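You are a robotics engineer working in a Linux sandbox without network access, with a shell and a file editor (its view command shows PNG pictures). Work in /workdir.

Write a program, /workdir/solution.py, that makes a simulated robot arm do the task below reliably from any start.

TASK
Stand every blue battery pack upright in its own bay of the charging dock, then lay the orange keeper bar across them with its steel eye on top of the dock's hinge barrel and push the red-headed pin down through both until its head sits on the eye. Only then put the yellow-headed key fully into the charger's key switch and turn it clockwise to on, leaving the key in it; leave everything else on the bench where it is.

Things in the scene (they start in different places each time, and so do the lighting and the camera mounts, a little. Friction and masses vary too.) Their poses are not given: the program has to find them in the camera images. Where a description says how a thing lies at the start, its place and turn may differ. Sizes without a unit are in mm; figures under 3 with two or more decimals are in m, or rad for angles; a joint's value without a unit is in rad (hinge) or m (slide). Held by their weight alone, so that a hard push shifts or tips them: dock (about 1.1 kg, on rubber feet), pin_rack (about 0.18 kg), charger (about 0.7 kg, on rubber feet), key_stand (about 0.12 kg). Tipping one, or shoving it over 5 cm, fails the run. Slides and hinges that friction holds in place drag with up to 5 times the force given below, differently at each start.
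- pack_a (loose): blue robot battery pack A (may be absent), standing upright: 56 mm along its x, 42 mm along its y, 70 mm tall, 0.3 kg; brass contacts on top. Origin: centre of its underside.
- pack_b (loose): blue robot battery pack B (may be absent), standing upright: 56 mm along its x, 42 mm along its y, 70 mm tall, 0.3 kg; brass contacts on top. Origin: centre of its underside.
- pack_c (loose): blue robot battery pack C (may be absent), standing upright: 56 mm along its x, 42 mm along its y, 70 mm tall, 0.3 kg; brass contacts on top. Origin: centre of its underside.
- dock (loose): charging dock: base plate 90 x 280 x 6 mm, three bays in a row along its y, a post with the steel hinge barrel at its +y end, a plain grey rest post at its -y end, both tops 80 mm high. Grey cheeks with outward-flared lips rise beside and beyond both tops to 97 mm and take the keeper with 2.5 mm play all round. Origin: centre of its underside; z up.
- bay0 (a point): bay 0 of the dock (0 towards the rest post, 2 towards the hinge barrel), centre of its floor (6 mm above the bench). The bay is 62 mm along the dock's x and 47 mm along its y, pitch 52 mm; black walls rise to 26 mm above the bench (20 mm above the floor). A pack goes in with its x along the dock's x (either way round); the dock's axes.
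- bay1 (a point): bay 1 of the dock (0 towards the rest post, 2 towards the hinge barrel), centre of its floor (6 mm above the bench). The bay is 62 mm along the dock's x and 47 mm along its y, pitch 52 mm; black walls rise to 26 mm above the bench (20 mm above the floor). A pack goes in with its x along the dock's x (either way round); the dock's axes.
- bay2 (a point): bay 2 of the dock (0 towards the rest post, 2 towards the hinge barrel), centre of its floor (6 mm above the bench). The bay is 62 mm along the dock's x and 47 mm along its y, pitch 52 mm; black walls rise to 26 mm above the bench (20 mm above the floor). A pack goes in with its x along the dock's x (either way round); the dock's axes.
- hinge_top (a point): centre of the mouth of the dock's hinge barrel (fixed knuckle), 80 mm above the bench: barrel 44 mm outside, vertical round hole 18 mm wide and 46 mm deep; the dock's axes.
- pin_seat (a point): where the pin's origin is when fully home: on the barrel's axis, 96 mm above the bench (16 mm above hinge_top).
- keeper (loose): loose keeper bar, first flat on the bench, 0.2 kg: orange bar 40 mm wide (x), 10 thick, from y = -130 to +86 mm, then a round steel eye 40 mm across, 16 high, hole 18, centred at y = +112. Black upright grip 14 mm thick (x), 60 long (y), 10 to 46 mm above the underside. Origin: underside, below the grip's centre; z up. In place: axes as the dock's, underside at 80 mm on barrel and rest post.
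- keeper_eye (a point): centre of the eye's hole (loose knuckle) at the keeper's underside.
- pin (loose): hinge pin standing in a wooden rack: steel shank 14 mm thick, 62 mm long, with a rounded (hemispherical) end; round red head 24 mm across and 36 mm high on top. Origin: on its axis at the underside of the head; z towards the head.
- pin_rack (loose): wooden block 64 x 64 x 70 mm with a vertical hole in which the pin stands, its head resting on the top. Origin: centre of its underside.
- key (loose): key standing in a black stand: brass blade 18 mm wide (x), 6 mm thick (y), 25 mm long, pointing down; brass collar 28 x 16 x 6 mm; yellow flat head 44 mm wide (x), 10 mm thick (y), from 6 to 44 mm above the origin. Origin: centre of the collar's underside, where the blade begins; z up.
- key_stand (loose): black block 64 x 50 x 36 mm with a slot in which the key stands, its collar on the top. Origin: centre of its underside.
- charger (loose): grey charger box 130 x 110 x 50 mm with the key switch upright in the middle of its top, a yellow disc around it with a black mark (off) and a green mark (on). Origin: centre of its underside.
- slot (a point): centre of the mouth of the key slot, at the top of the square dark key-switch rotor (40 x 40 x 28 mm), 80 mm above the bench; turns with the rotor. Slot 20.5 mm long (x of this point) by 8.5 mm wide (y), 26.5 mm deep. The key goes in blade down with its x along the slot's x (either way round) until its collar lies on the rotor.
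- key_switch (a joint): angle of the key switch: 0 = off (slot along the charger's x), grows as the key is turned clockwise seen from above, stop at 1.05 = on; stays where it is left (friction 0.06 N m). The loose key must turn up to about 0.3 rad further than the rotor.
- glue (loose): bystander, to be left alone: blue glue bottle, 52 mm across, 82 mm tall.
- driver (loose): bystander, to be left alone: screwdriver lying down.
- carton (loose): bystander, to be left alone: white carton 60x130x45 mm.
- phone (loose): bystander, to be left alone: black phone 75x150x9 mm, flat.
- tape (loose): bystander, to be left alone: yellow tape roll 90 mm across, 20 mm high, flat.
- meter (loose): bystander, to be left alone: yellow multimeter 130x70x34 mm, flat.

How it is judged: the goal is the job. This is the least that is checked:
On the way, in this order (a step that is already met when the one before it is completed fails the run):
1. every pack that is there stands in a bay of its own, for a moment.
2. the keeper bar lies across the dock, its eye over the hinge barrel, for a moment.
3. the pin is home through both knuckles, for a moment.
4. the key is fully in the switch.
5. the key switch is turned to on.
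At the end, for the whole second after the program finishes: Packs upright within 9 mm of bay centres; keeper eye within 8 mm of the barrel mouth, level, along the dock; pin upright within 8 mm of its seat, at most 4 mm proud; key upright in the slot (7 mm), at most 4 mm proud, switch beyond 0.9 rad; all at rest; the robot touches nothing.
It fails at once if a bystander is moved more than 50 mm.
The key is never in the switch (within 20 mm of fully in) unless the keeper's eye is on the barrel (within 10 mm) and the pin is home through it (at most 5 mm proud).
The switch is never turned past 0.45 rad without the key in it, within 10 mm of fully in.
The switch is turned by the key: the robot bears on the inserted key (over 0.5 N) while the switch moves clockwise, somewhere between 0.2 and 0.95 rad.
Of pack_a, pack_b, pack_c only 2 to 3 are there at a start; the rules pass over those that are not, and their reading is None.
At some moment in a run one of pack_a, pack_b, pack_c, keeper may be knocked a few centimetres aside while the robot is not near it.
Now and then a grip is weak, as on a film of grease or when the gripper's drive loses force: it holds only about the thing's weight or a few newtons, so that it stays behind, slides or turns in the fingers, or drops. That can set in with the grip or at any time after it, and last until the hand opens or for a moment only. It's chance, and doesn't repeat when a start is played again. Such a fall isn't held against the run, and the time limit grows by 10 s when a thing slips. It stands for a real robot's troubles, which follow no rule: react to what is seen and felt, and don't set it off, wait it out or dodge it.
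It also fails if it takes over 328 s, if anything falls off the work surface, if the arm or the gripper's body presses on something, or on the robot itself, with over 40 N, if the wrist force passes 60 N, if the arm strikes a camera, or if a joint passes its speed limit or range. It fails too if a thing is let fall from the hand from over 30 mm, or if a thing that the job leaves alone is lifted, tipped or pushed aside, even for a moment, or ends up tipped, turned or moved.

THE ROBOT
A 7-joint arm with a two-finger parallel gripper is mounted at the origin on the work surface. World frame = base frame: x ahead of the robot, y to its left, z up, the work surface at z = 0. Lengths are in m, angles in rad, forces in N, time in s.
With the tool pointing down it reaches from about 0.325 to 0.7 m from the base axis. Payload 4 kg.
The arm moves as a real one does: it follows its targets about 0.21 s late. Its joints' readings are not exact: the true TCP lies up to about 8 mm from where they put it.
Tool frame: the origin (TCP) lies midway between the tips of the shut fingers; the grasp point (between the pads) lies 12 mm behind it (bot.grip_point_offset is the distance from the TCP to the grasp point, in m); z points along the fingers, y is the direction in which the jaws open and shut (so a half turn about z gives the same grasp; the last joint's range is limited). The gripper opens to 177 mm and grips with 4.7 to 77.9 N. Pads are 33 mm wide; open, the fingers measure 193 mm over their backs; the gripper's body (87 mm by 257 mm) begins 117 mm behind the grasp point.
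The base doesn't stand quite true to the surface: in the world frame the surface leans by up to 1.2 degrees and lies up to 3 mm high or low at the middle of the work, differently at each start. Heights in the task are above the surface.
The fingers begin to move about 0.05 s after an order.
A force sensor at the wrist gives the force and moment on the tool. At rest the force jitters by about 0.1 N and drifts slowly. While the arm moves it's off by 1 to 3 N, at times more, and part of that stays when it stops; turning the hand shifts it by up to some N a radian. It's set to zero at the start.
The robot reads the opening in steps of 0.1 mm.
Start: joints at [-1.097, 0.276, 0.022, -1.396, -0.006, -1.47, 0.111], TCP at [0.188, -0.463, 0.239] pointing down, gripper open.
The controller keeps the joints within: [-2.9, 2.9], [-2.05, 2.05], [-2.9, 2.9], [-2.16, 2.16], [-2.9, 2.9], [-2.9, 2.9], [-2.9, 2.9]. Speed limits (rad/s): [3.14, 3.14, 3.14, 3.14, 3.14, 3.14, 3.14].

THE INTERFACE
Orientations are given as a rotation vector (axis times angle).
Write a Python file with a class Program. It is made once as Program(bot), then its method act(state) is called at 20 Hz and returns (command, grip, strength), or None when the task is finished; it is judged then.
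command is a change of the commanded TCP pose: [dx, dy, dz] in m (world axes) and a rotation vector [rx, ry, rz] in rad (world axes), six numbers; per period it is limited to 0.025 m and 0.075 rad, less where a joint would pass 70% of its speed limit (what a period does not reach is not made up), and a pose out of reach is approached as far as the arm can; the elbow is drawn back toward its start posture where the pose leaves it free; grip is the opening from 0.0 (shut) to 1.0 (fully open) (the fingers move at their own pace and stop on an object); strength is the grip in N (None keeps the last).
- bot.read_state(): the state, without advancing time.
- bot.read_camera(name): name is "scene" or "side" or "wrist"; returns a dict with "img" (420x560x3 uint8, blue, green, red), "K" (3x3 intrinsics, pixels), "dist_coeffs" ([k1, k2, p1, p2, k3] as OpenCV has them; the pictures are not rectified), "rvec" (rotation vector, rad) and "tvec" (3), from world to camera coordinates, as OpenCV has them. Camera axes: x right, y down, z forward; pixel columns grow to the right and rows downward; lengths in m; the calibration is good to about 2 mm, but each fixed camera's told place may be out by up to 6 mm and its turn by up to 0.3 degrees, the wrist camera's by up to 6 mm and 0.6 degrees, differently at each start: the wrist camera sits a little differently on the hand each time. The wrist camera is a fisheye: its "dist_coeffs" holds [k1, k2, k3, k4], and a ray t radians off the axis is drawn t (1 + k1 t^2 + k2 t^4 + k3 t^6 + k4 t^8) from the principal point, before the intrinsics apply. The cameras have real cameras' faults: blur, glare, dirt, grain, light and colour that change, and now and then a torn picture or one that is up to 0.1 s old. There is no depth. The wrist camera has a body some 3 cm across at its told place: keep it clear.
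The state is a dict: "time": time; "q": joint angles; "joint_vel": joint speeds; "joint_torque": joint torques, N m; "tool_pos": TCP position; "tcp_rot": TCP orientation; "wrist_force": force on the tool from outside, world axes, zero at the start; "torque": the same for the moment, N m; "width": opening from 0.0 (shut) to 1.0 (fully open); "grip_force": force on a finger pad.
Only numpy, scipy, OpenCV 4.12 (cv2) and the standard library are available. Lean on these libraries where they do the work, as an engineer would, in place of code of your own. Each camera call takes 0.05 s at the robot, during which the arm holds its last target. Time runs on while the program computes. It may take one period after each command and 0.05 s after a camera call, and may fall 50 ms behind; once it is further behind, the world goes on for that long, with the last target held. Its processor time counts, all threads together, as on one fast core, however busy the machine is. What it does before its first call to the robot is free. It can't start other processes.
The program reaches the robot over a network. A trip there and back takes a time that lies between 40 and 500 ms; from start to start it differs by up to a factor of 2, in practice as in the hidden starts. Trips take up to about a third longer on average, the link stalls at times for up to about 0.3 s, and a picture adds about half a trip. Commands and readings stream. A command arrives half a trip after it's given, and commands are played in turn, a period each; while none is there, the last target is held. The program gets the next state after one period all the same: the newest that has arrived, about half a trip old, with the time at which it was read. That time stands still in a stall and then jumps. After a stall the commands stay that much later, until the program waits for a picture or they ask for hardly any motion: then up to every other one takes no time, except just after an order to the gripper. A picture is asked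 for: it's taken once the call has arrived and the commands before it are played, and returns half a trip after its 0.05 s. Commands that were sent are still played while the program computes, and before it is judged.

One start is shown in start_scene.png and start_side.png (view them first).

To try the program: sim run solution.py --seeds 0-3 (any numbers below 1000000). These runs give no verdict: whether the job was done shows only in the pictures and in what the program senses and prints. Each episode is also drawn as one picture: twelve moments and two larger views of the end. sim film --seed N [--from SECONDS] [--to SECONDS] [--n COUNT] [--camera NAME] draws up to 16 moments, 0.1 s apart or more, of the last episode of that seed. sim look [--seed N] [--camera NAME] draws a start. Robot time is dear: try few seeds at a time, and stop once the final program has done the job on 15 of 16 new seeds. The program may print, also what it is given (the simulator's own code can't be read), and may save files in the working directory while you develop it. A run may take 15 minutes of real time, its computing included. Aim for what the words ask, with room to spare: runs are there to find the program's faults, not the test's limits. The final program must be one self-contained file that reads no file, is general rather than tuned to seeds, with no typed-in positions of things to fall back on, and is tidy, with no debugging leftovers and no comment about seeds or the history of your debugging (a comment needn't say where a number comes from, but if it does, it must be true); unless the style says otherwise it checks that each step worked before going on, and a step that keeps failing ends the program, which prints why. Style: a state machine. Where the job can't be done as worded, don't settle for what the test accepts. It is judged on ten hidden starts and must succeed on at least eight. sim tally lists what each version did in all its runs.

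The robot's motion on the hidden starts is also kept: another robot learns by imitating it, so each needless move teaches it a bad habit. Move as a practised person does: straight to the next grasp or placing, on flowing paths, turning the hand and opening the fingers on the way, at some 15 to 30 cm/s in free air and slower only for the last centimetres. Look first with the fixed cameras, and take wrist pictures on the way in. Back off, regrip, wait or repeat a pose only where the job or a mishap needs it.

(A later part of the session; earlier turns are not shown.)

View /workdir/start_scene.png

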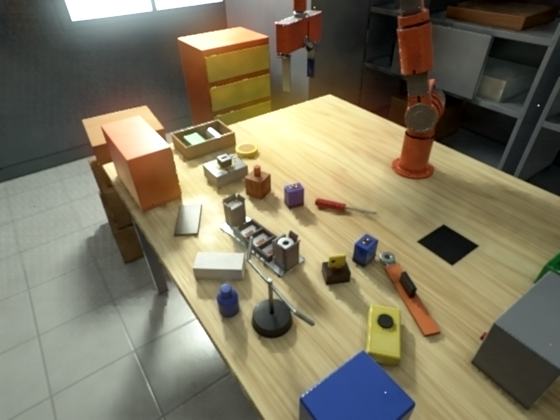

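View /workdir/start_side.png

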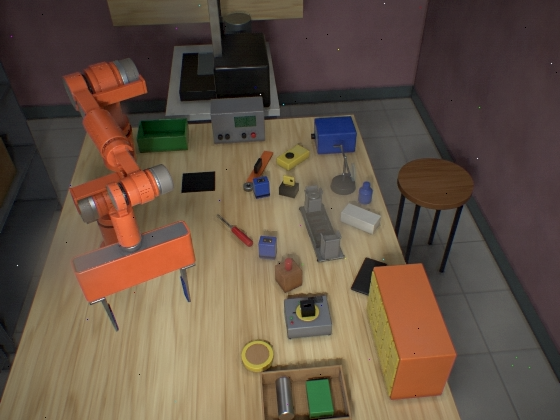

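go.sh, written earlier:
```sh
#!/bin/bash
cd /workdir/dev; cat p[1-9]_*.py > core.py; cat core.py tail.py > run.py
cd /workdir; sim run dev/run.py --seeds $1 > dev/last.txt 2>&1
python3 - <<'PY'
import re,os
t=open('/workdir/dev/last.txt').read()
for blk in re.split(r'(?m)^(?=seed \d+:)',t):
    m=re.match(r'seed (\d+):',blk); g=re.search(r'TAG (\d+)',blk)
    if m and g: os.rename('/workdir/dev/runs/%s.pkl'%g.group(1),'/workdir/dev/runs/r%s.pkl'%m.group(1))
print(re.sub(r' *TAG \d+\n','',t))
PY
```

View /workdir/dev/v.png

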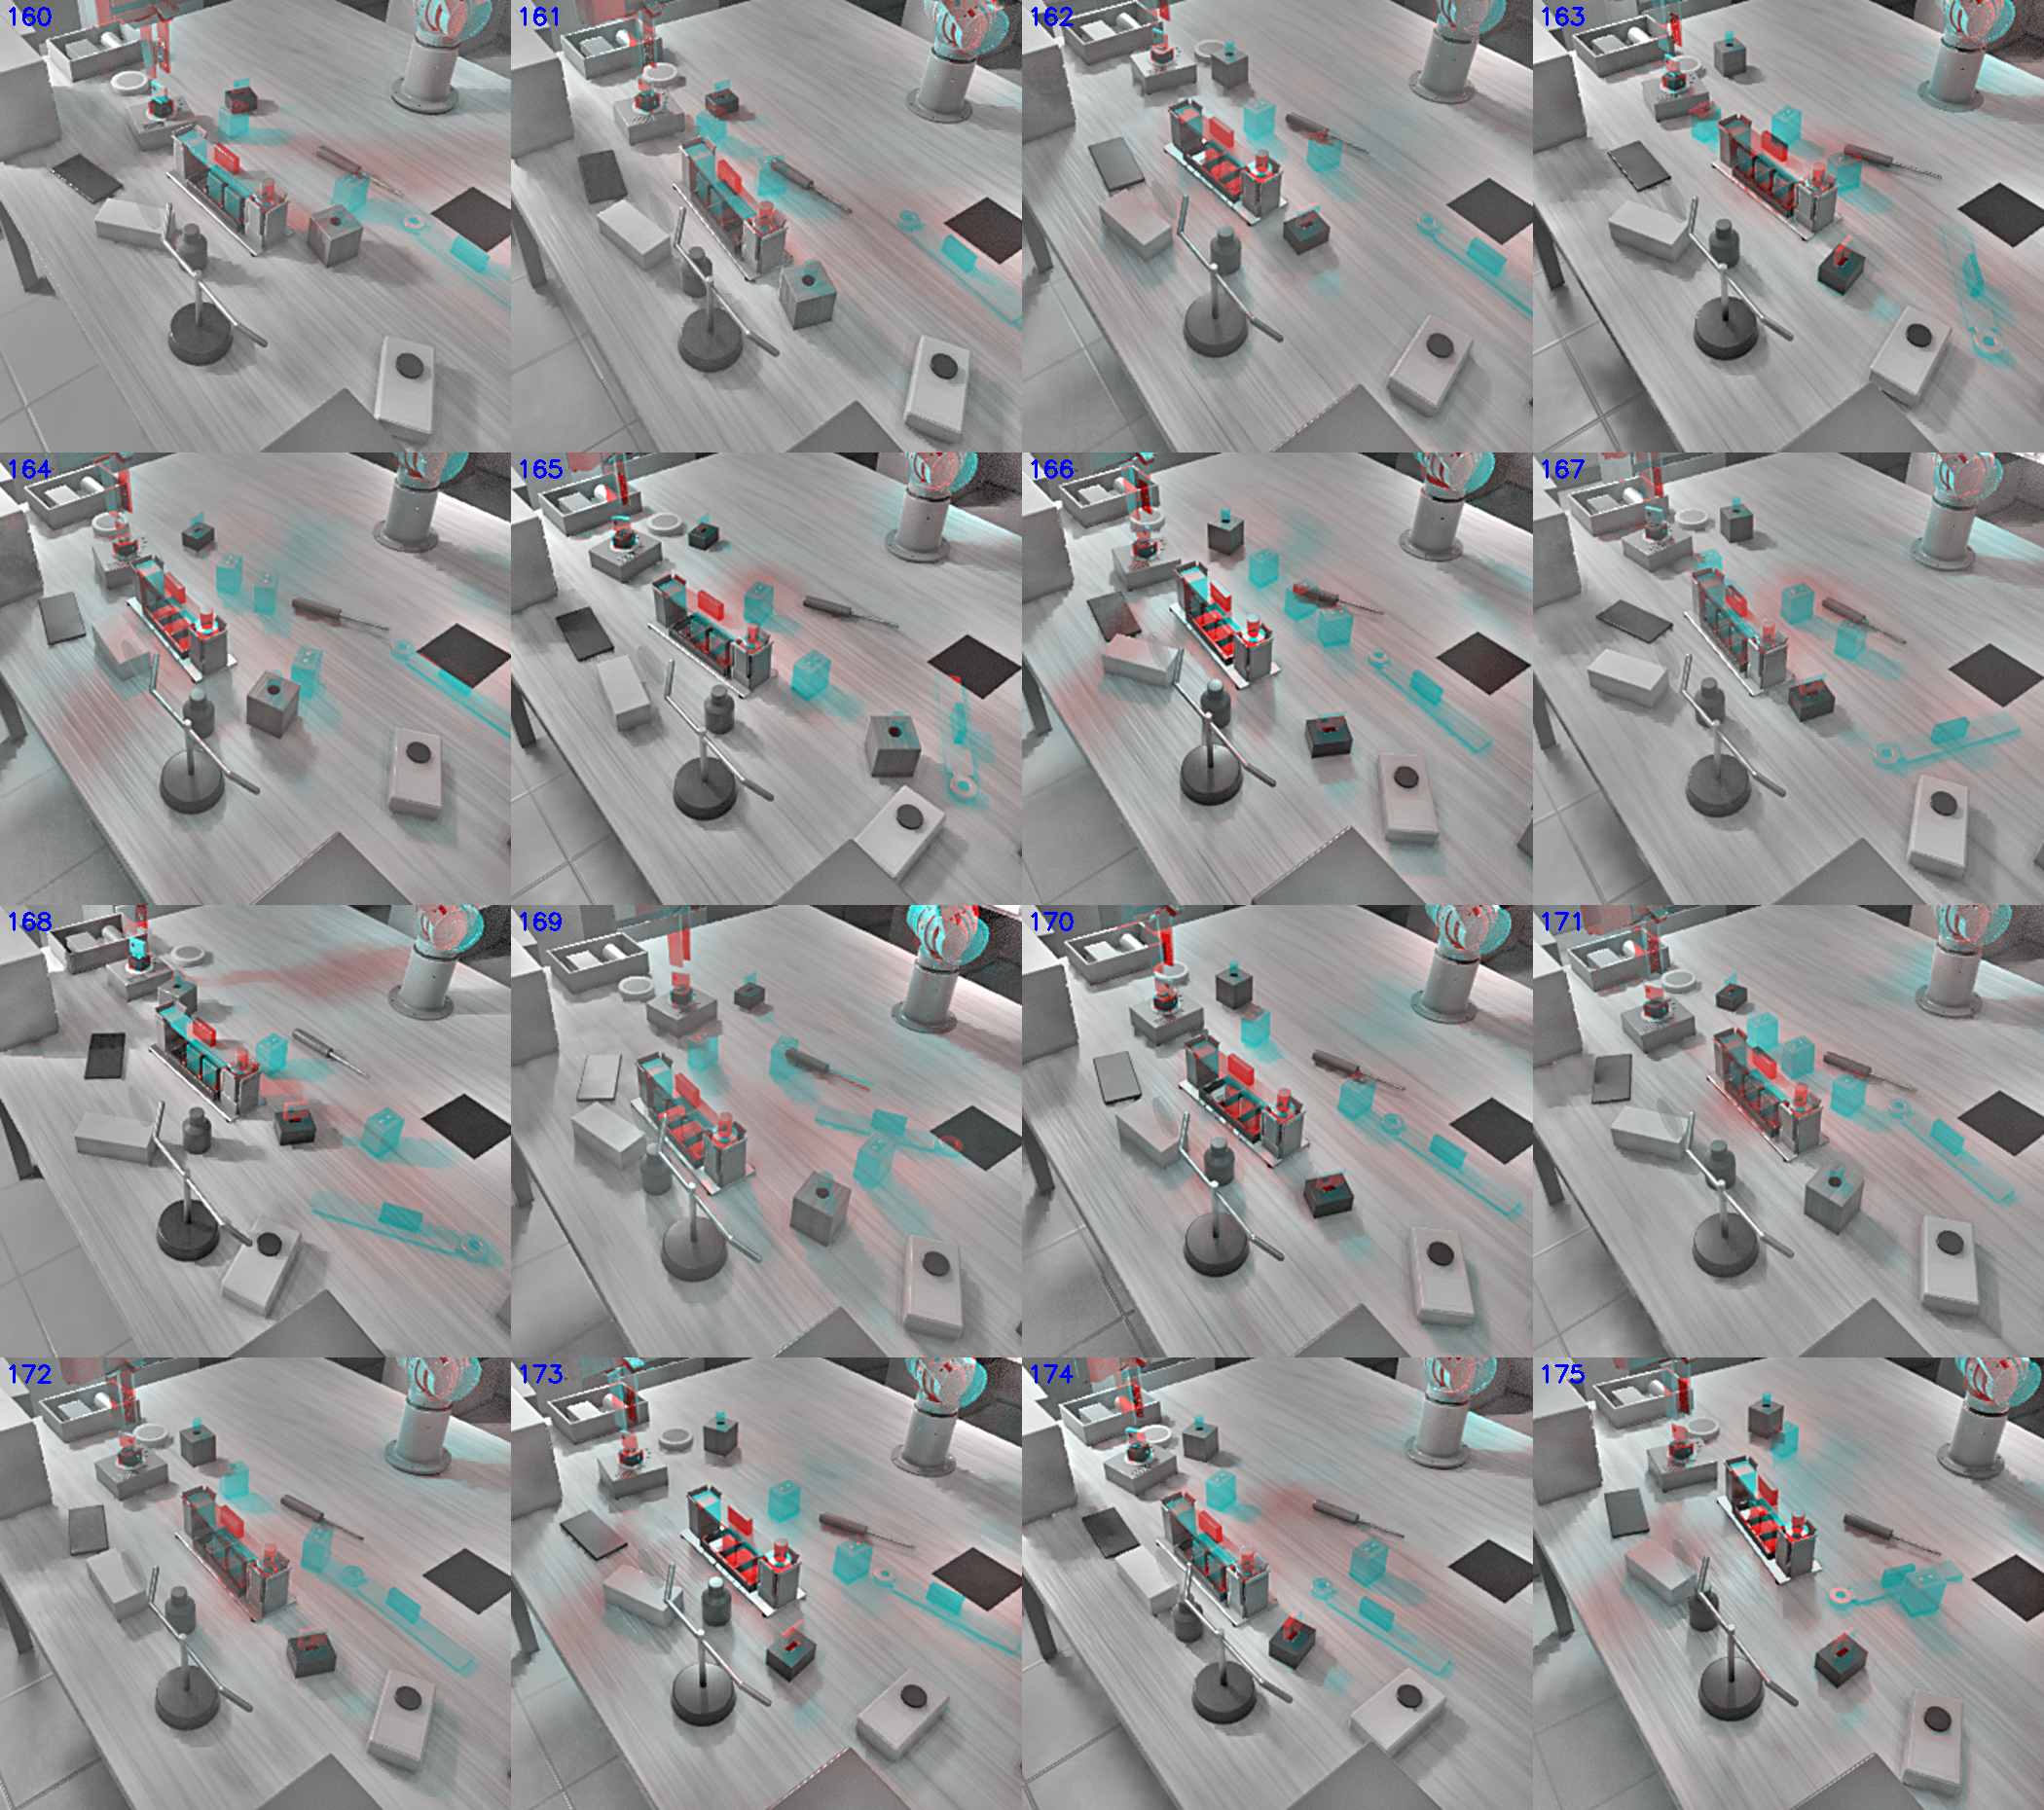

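```bash
cd /workdir; cat > dev/strip.py <<'E'
import sys,subprocess,glob,os,cv2,numpy as np
seed,cam=sys.argv[1:3]; x0,x1,y0,y1=map(int,sys.argv[3:7]); R=[]
for t in sys.argv[7:]:
    subprocess.run(['sim','film','--seed',seed,'--from',t,'--to',t,'--n','1','--camera',cam],capture_output=True)
    im=cv2.imread(max(glob.glob('/workdir/pics/part*_%s.png'%seed),key=os.path.getmtime)); f=480/(x1-x0)
    o=cv2.resize(im[y0:y1,x0:x1],None,fx=f,fy=f,interpolation=cv2.INTER_CUBIC); cv2.putText(o,t,(5,25),0,.8,(255,0,0),2); R.append(o)
while len(R)%4: R.append(R[0]*0)
cv2.imwrite('/workdir/dev/v.png',np.vstack([np.hstack(R[i:i+4]) for i in range(0,len(R),4)]))
E
python3 dev/strip.py 169 scene 300 480 180 320 0 3 6 9 12 15 18 21 24 28 32 38
```

View /workdir/dev/v.png

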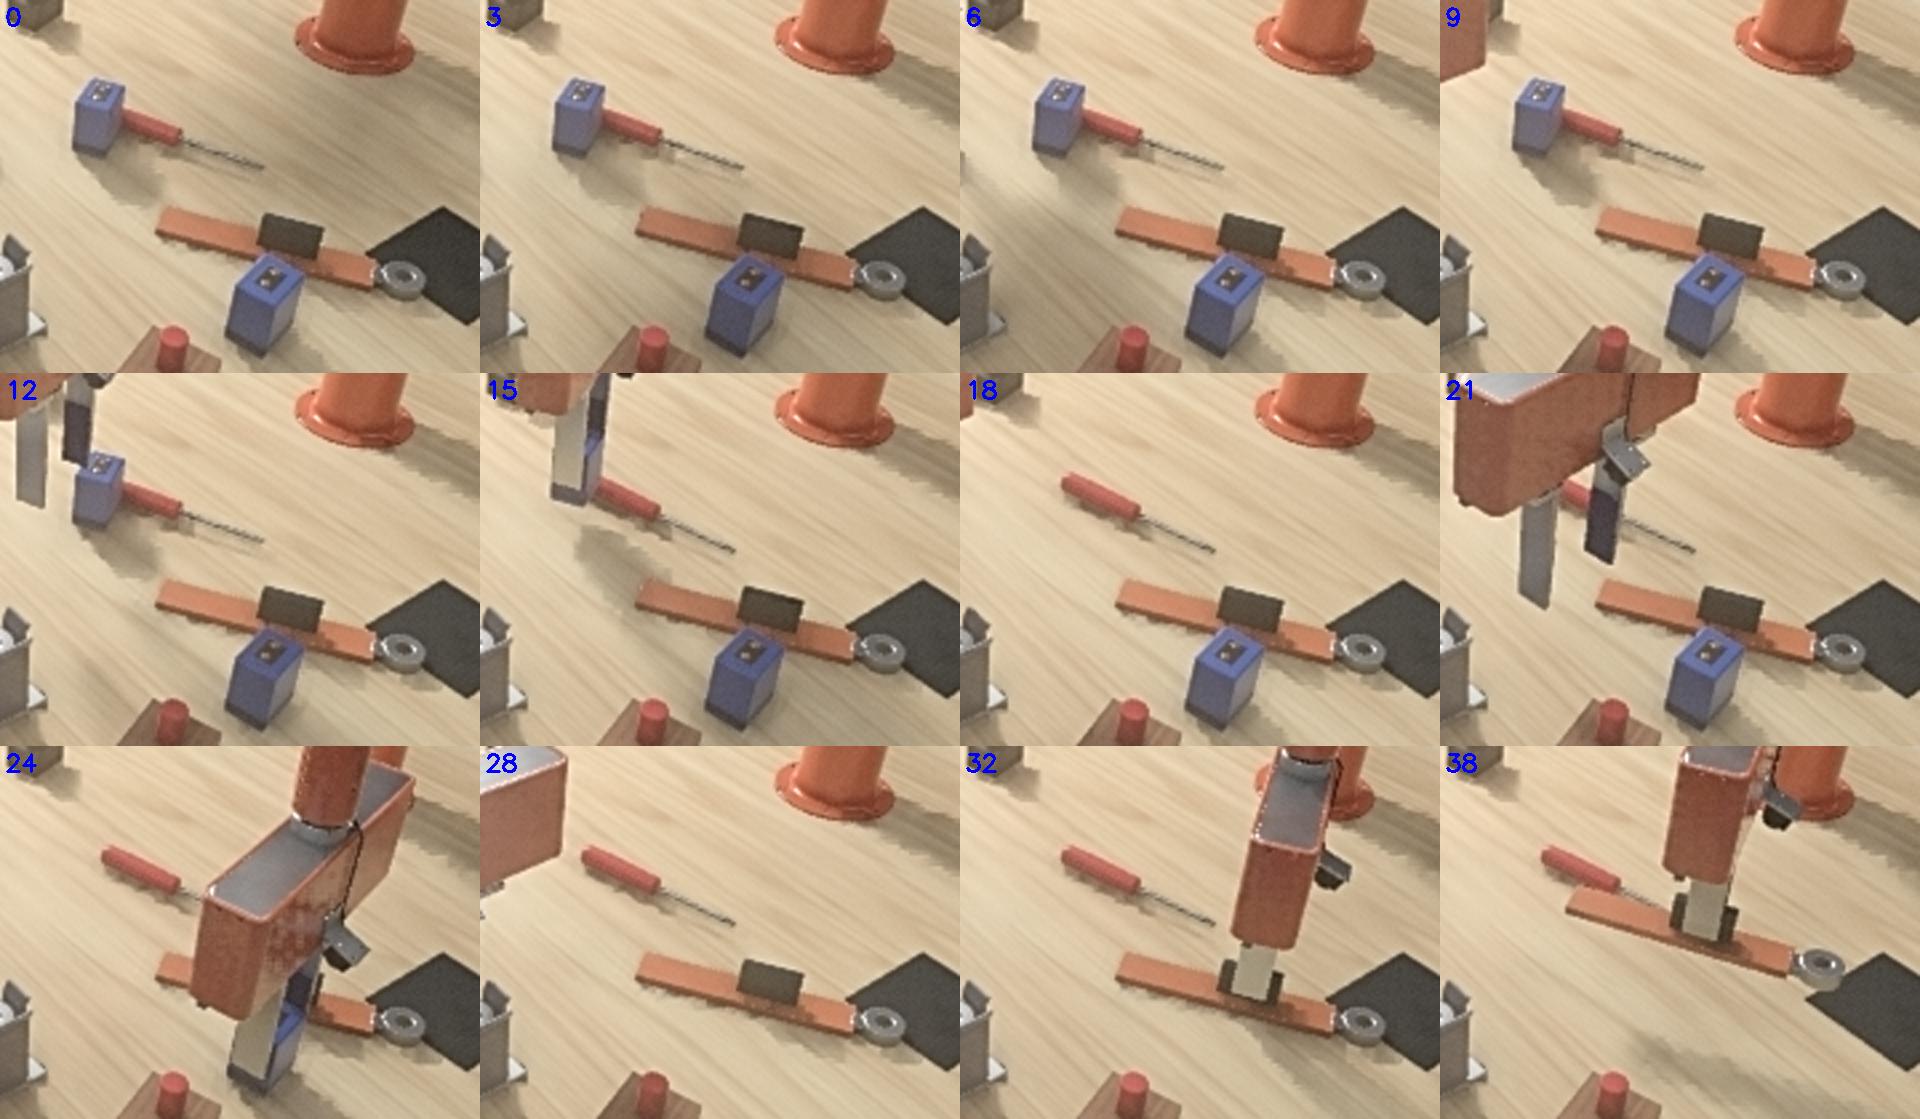

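```bash
cd /workdir; python3 dev/strip.py 169 side 215 315 150 235 12.8 13.2 13.5 13.7 13.9 14.2 14.6 15.2; cp dev/v.png dev/v1.png; python3 dev/strip.py 169 wrist 250 390 170 290 12.8 13.2 13.5 13.7 13.9 14.2 14.6 15.2; python3 -c "
import cv2,numpy as np
cv2.imwrite('/workdir/dev/v.png',np.vstack([cv2.imread('/workdir/dev/v1.png'),cv2.imread('/workdir/dev/v.png')]))"; grep -n -A6 '^HANDLING' solution.py
```

View /workdir/dev/v.png

```text
1177:HANDLING = {
1178-    "pack": Handling([(X, 0.056), (Y, 0.042)], 0.042, 0.012, 0.008, 25, 0.017, [0.020], 6, 0.0015),
1179-    "keeper": Handling([(X, 0.014)], 0.028, 0.013, 0.022, 35, 0.017, [0.017], 6, 0.002),
1180-    "pin": Handling([(X, 0.024)], 0.022, 0.012, 0.007, 20, 0.026, [0.062, 0.053, 0.046], 10, 0.004),
1181-    "key": Handling([(Y, 0.010), (X, 0.044)], 0.025, 0.014, 0.007, 30, 0.026, [0.025], 7, 0.003),
1182-}
1183-SYMMETRY = {"pack": np.pi, "keeper": 2 * np.pi, "pin": 30 * DEG, "key": np.pi}  # turns that make no difference
```

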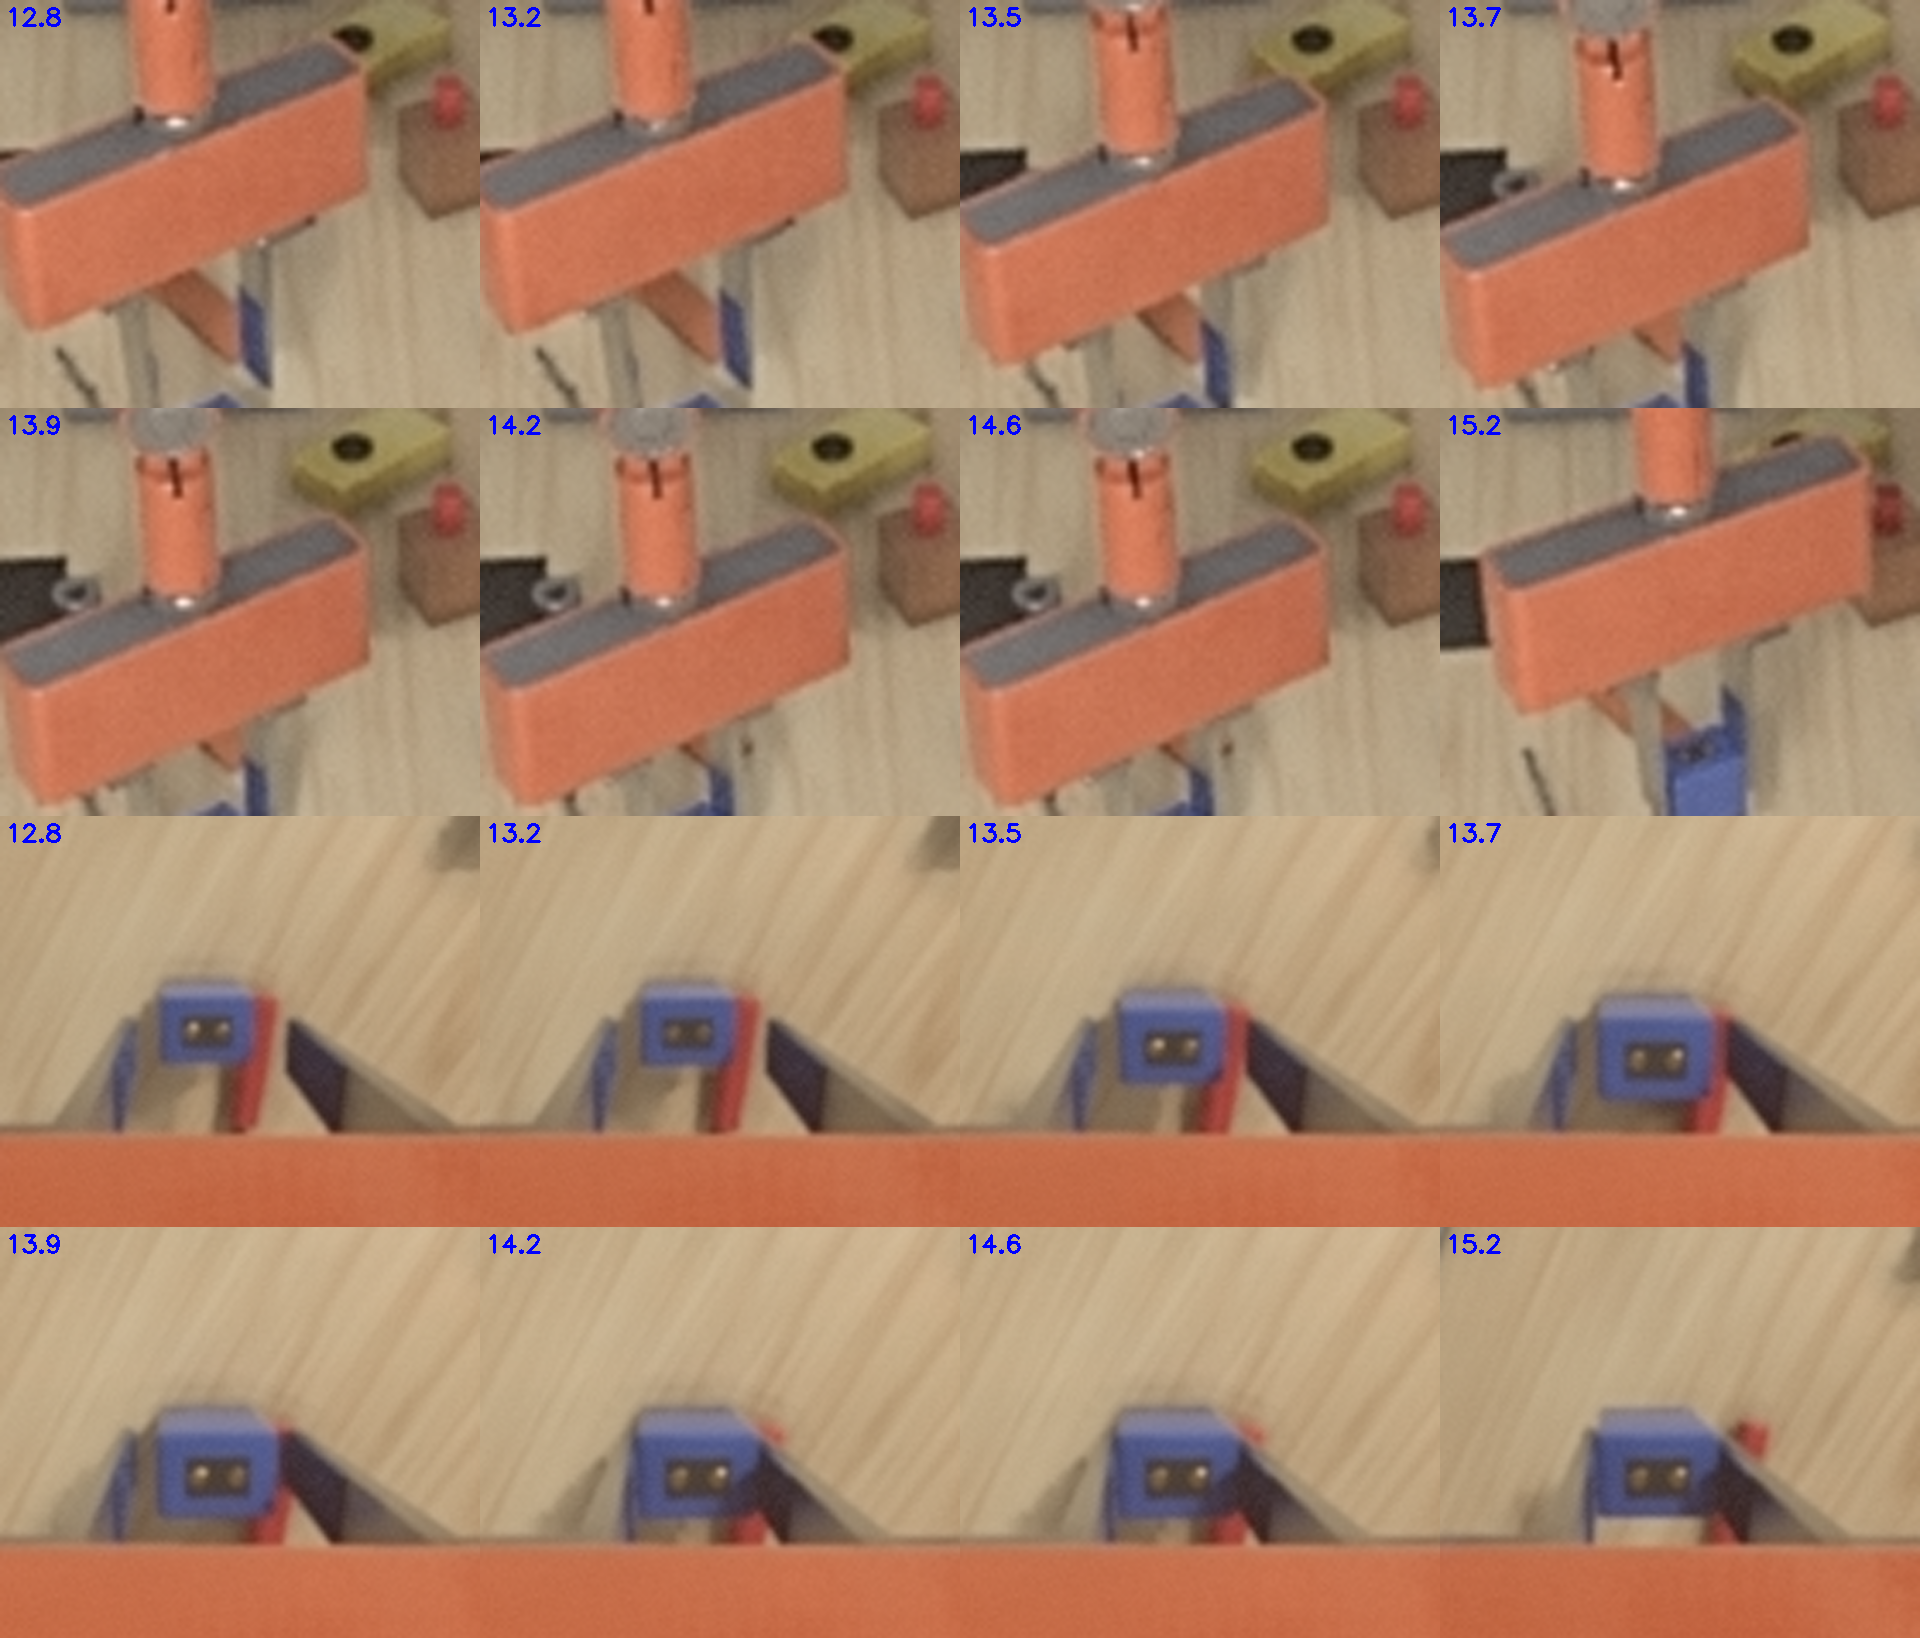

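```bash
cd /workdir; S="$(seq 100 109) 140 141 $(seq 143 150)"; for s in $S; do for k in "s 0" "e 300"; do set -- $k; sim film --seed $s --from $2 --to $2 --n 1 --camera side >/dev/null 2>&1; cp $(ls -t pics/part*_$s.png | head -1) dev/${1}_$s.png; done; done; cat > dev/diff.py <<'E'
import cv2,numpy as np,sys
R=[]
for s in sys.argv[1:]:
    a,b=[cv2.cvtColor(cv2.imread('/workdir/dev/%s_%s.png'%(k,s)),cv2.COLOR_BGR2GRAY)[140:400,200:440].astype(float) for k in 'se']
    a=a/cv2.GaussianBlur(a,(0,0),25); b=b/cv2.GaussianBlur(b,(0,0),25)
    o=np.clip(np.dstack([b,b,a])*150,0,255).astype(np.uint8); o=cv2.resize(o,None,fx=1.7,fy=1.7,interpolation=cv2.INTER_CUBIC); cv2.putText(o,s,(5,25),0,.8,(255,0,0),2); R.append(o)
while len(R)%5: R.append(R[0]*0)
cv2.imwrite('/workdir/dev/v.png',np.vstack([np.hstack(R[i:i+5]) for i in range(0,len(R),5)]))
E
python3 dev/diff.py $S
```

View /workdir/dev/v.png

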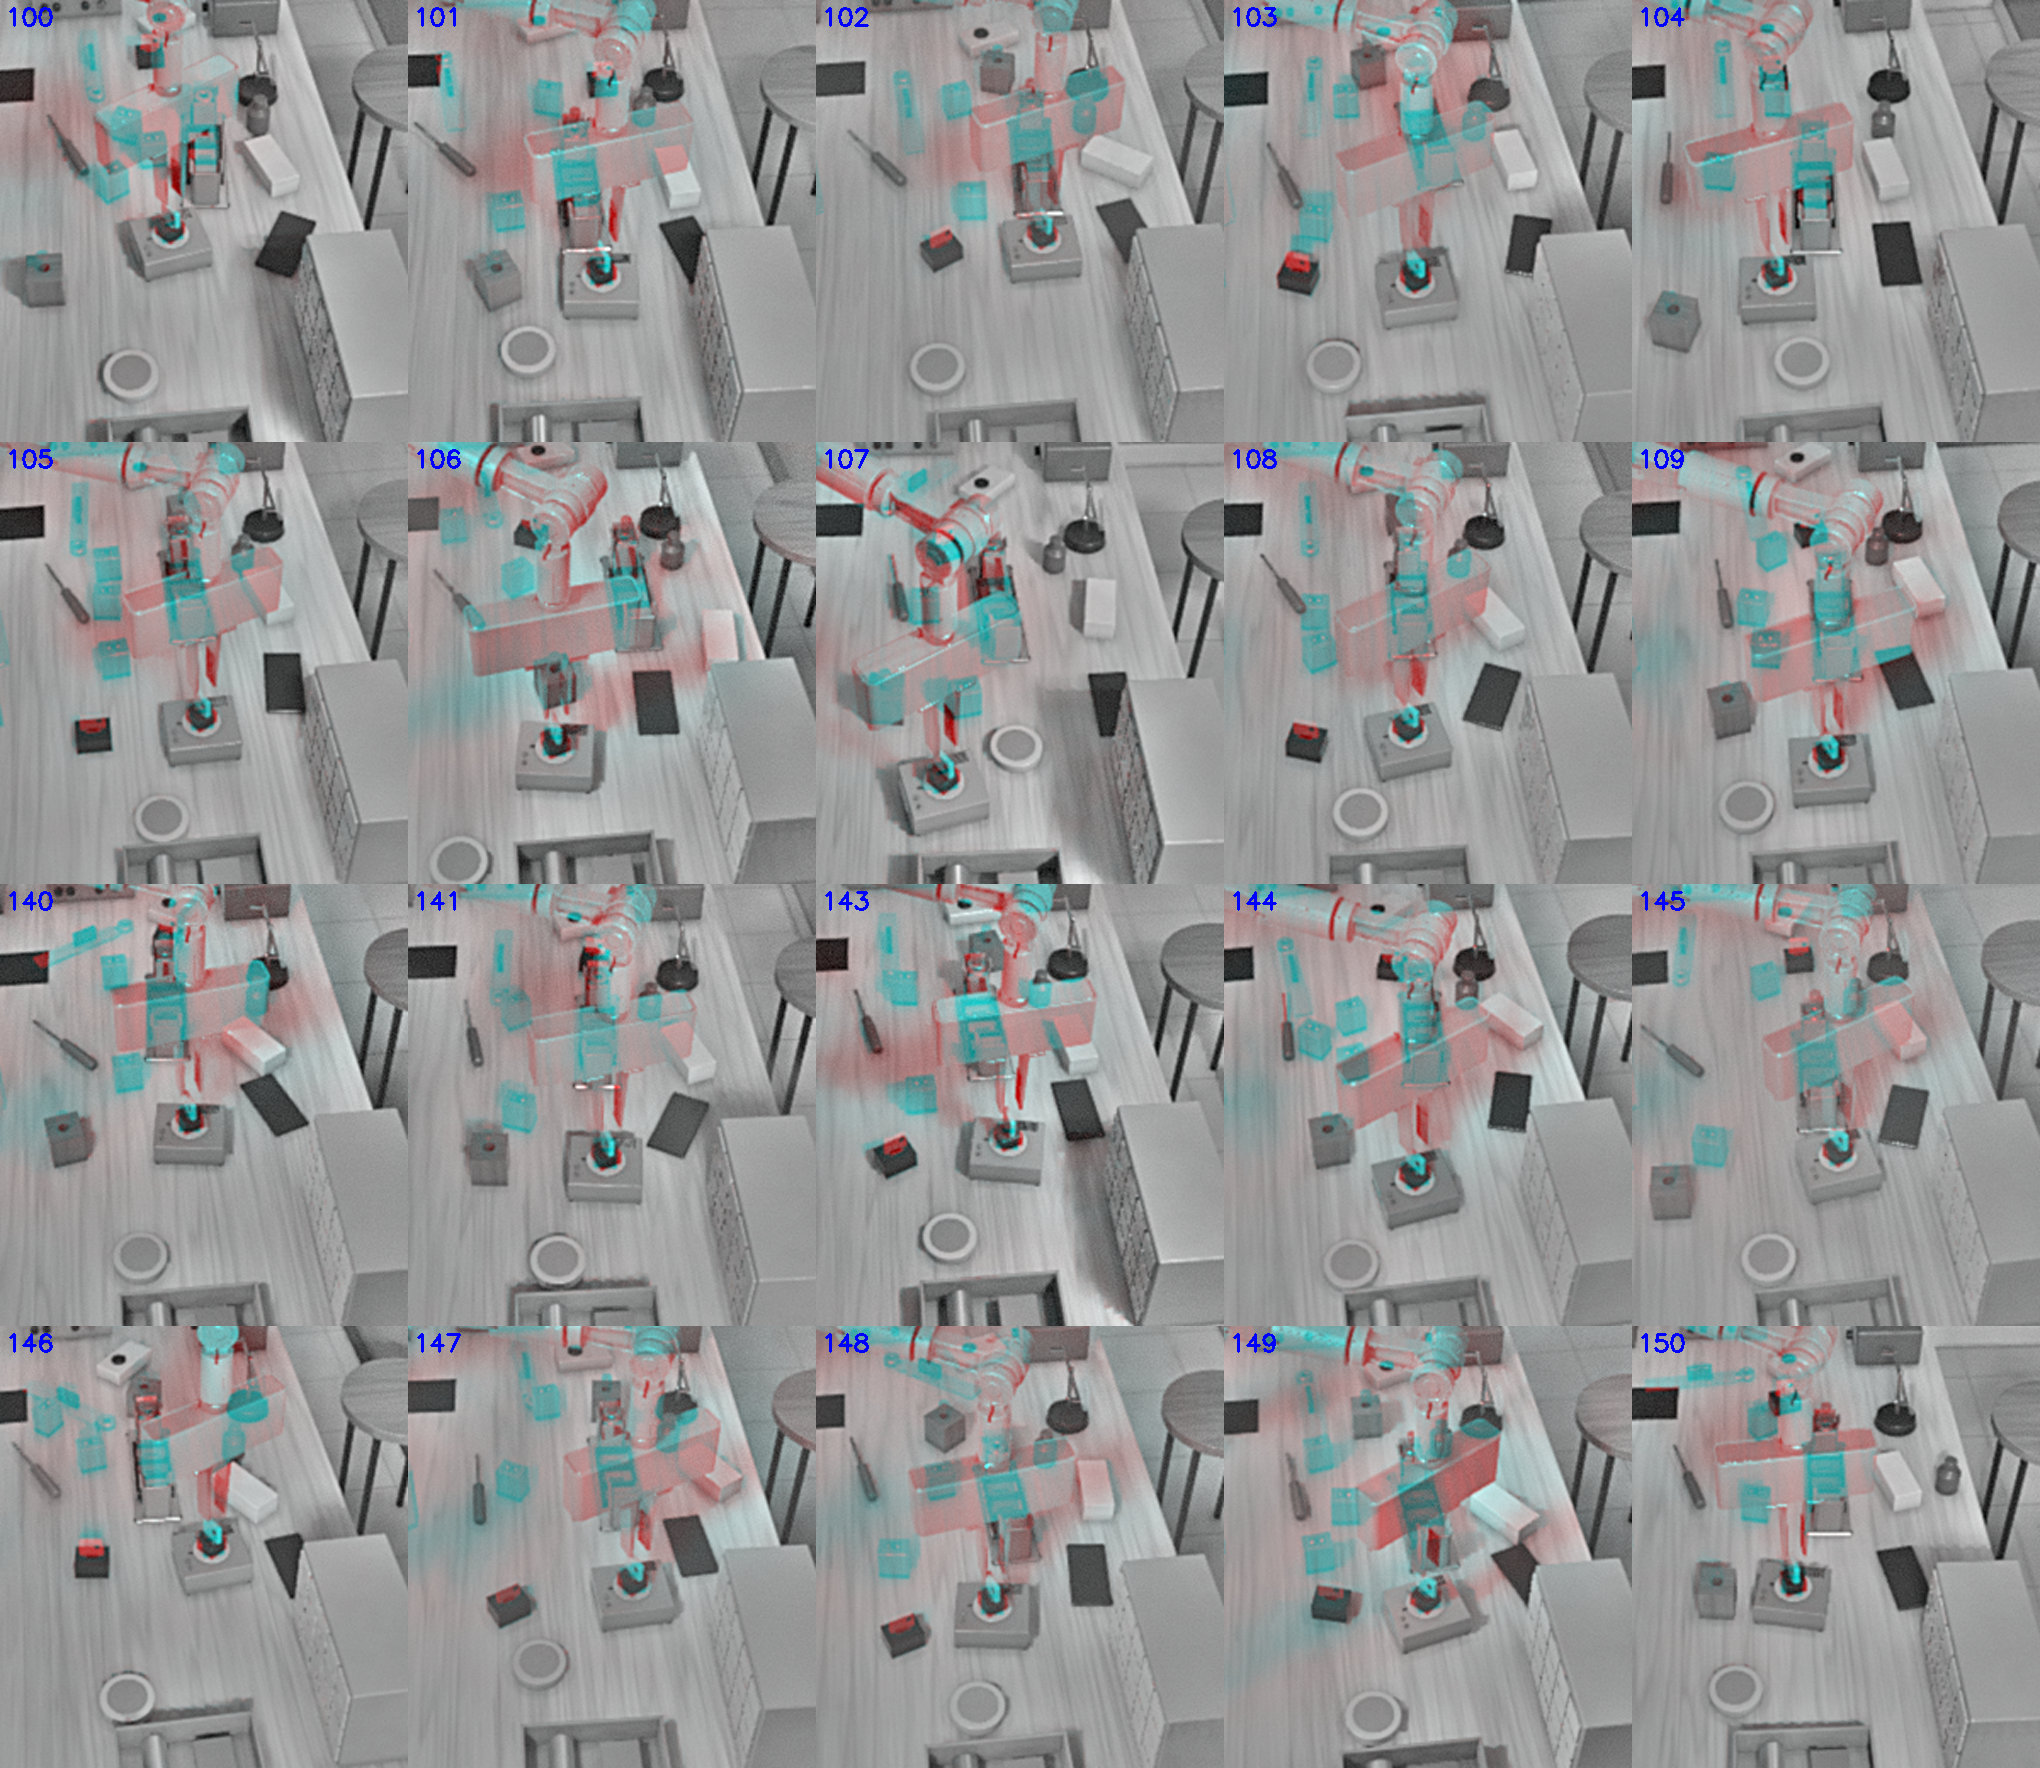

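```bash
cd /workdir/dev; export OPENBLAS_NUM_THREADS=1; python3 - <<'E'
from ed import sub
s=open('p7_job.py').read()
a=s.index('# jaws: (axis'); b=s.index('SYMMETRY =')
s=s[:a]+'''# jaws: (axis in the thing's frame, width along it), the usual one first; spare: how much wider the fingers open;
# centre: the height it is taken at; depth: how far the fingertips reach past that; leeway: how far off centre it
# may be taken if room is short; strength: of the grip; headroom: kept over other things while it is carried;
# rims: heights above its seat at which it enters something; limit: the push that ends its lowering;
# overtravel: how far past its seat to aim.
# Bystanders may lie close by: at a pack the fingertips stay above the low ones, at the keeper about within its width.
Handling = namedtuple("Handling", "jaws spare centre depth leeway strength headroom rims limit overtravel")
HANDLING = {
    "pack": Handling([(X, 0.056), (Y, 0.042)], 0.022, 0.053, 0.012, 0.008, 30, 0.017, [0.020], 6, 0.0015),
    "keeper": Handling([(X, 0.014)], 0.016, 0.030, 0.013, 0.022, 35, 0.017, [0.017], 6, 0.002),
    "pin": Handling([(X, 0.024)], 0.024, 0.022, 0.012, 0.007, 20, 0.026, [0.062, 0.053, 0.046], 10, 0.004),
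    "key": Handling([(Y, 0.010), (X, 0.044)], 0.024, 0.025, 0.014, 0.007, 30, 0.026, [0.025], 7, 0.003),
}
'''+s[b:]
open('p7_job.py','w').write(s)
sub('p7_job.py','width + (10 if cramped else 24) * MM, number == 0)','width + (10 * MM if cramped else handling.spare), number == 0)')
sub('p6_arm.py','abs(line.turn) * 0.1 + 1e-6','abs(line.turn) * 0.13 + 1e-6','np.minimum(CLUTTER, 8 * MM +','np.minimum(CLUTTER, 16 * MM +')
E
./go.sh 169,144 | grep -v drawn; for s in 169 144; do python3 rep.py $s | grep -E "reached|hold" | cut -c1-110; done; cd ..; sim tally | tail -2; cat dev/p[1-9]_*.py | awk 'length>120{print FNR}'
```

```text
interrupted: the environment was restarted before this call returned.
```

Call bash:
```json
{"restart": true}
```

```bash
cd /workdir; pgrep -af "sim run" ; timeout 30 sim tally | tail -6; grep -n '"pack": Handling' solution.py dev/p7_job.py; python3 -m pyflakes solution.py; awk 'length>120{print FNR}' solution.py; grep -n -i "seed\|debug\|todo\|pickle" solution.py; grep -n "print(" solution.py; wc -l solution.py; cat dev/last.txt | head -30
```

```text
version 15, dev/run.py: 2 runs, on seeds 47,131; peak wrist force 23 N, highest fall 0 mm, largest shift of a thing to be left alone 2 mm
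version 16, solution.py: 11 runs, on seeds 140-150; peak wrist force 34 N, highest fall 42 mm, largest shift of a thing to be left alone 11 mm
version 17, dev/run.py: 1 runs, on seeds 142; peak wrist force 22 N, highest fall 0 mm, largest shift of a thing to be left alone 1 mm
version 18, dev/run.py: 1 runs, on seeds 142; peak wrist force 29 N, highest fall 0 mm, largest shift of a thing to be left alone 0 mm
version 19, solution.py as it stands: 16 runs, on seeds 160-175; peak wrist force 33 N, highest fall 0 mm, largest shift of a thing to be left alone 23 mm
version 20, dev/run.py: 2 runs, on seeds 144,169; peak wrist force 29 N, highest fall 6 mm, largest shift of a thing to be left alone 22 mm
solution.py:1178:    "pack": Handling([(X, 0.056), (Y, 0.042)], 0.042, 0.012, 0.008, 25, 0.017, [0.020], 6, 0.0015),
dev/p7_job.py:13:    "pack": Handling([(X, 0.056), (Y, 0.042)], 0.022, 0.053, 0.012, 0.008, 30, 0.017, [0.020], 6, 0.0015),
1512:            print("Giving up:", failure)
1515:        print(f"{self.arm.state['time']:5.1f} s: {text}")
1815 solution.py
```

```bash
cd /workdir; timeout 100 python3 dev/strip.py 169 scene 300 480 180 320 0 10 12.5 13.3 13.8 14.3 15 18; cp dev/v.png dev/v1.png; timeout 60 python3 dev/strip.py 144 scene 260 440 180 320 0 15 25 300; python3 -c "
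import cv2,numpy as np
cv2.imwrite('/workdir/dev/v.png',np.vstack([cv2.imread('/workdir/dev/v1.png'),cv2.imread('/workdir/dev/v.png')]))"; ls -lt pics/film_* | head -3; ls -lt dev/runs | head -4
```

View /workdir/dev/v.png

```text
-rw-r--r-- 1 agent agent 1957424 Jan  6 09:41 pics/film_117_175.png
-rw-r--r-- 1 agent agent 1968649 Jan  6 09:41 pics/film_117_174.png
-rw-r--r-- 1 agent agent 1946281 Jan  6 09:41 pics/film_117_173.png
total 509168
-rw-r--r-- 1 agent agent 28801393 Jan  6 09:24 r142.pkl
-rw-r--r-- 1 agent agent 13638030 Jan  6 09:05 r131.pkl
-rw-r--r-- 1 agent agent 13622823 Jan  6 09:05 r47.pkl
```

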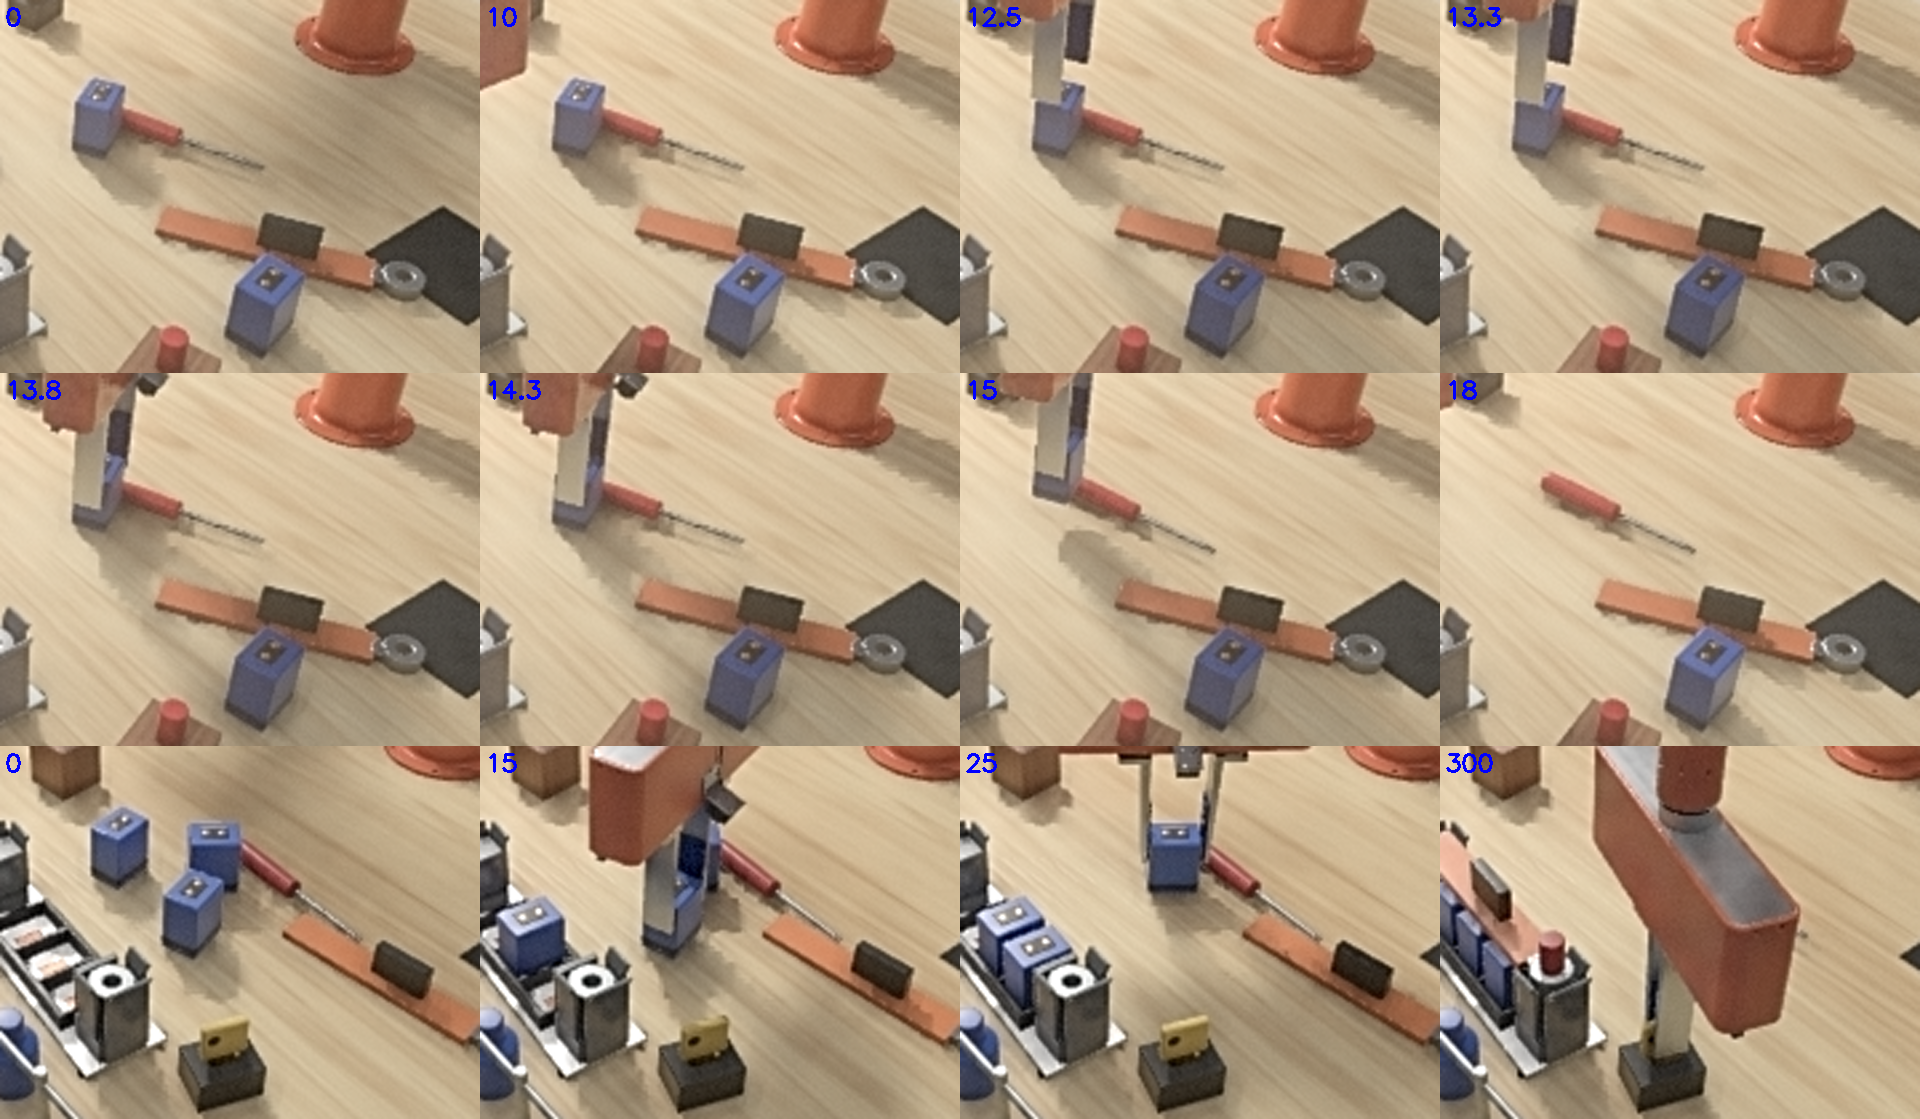

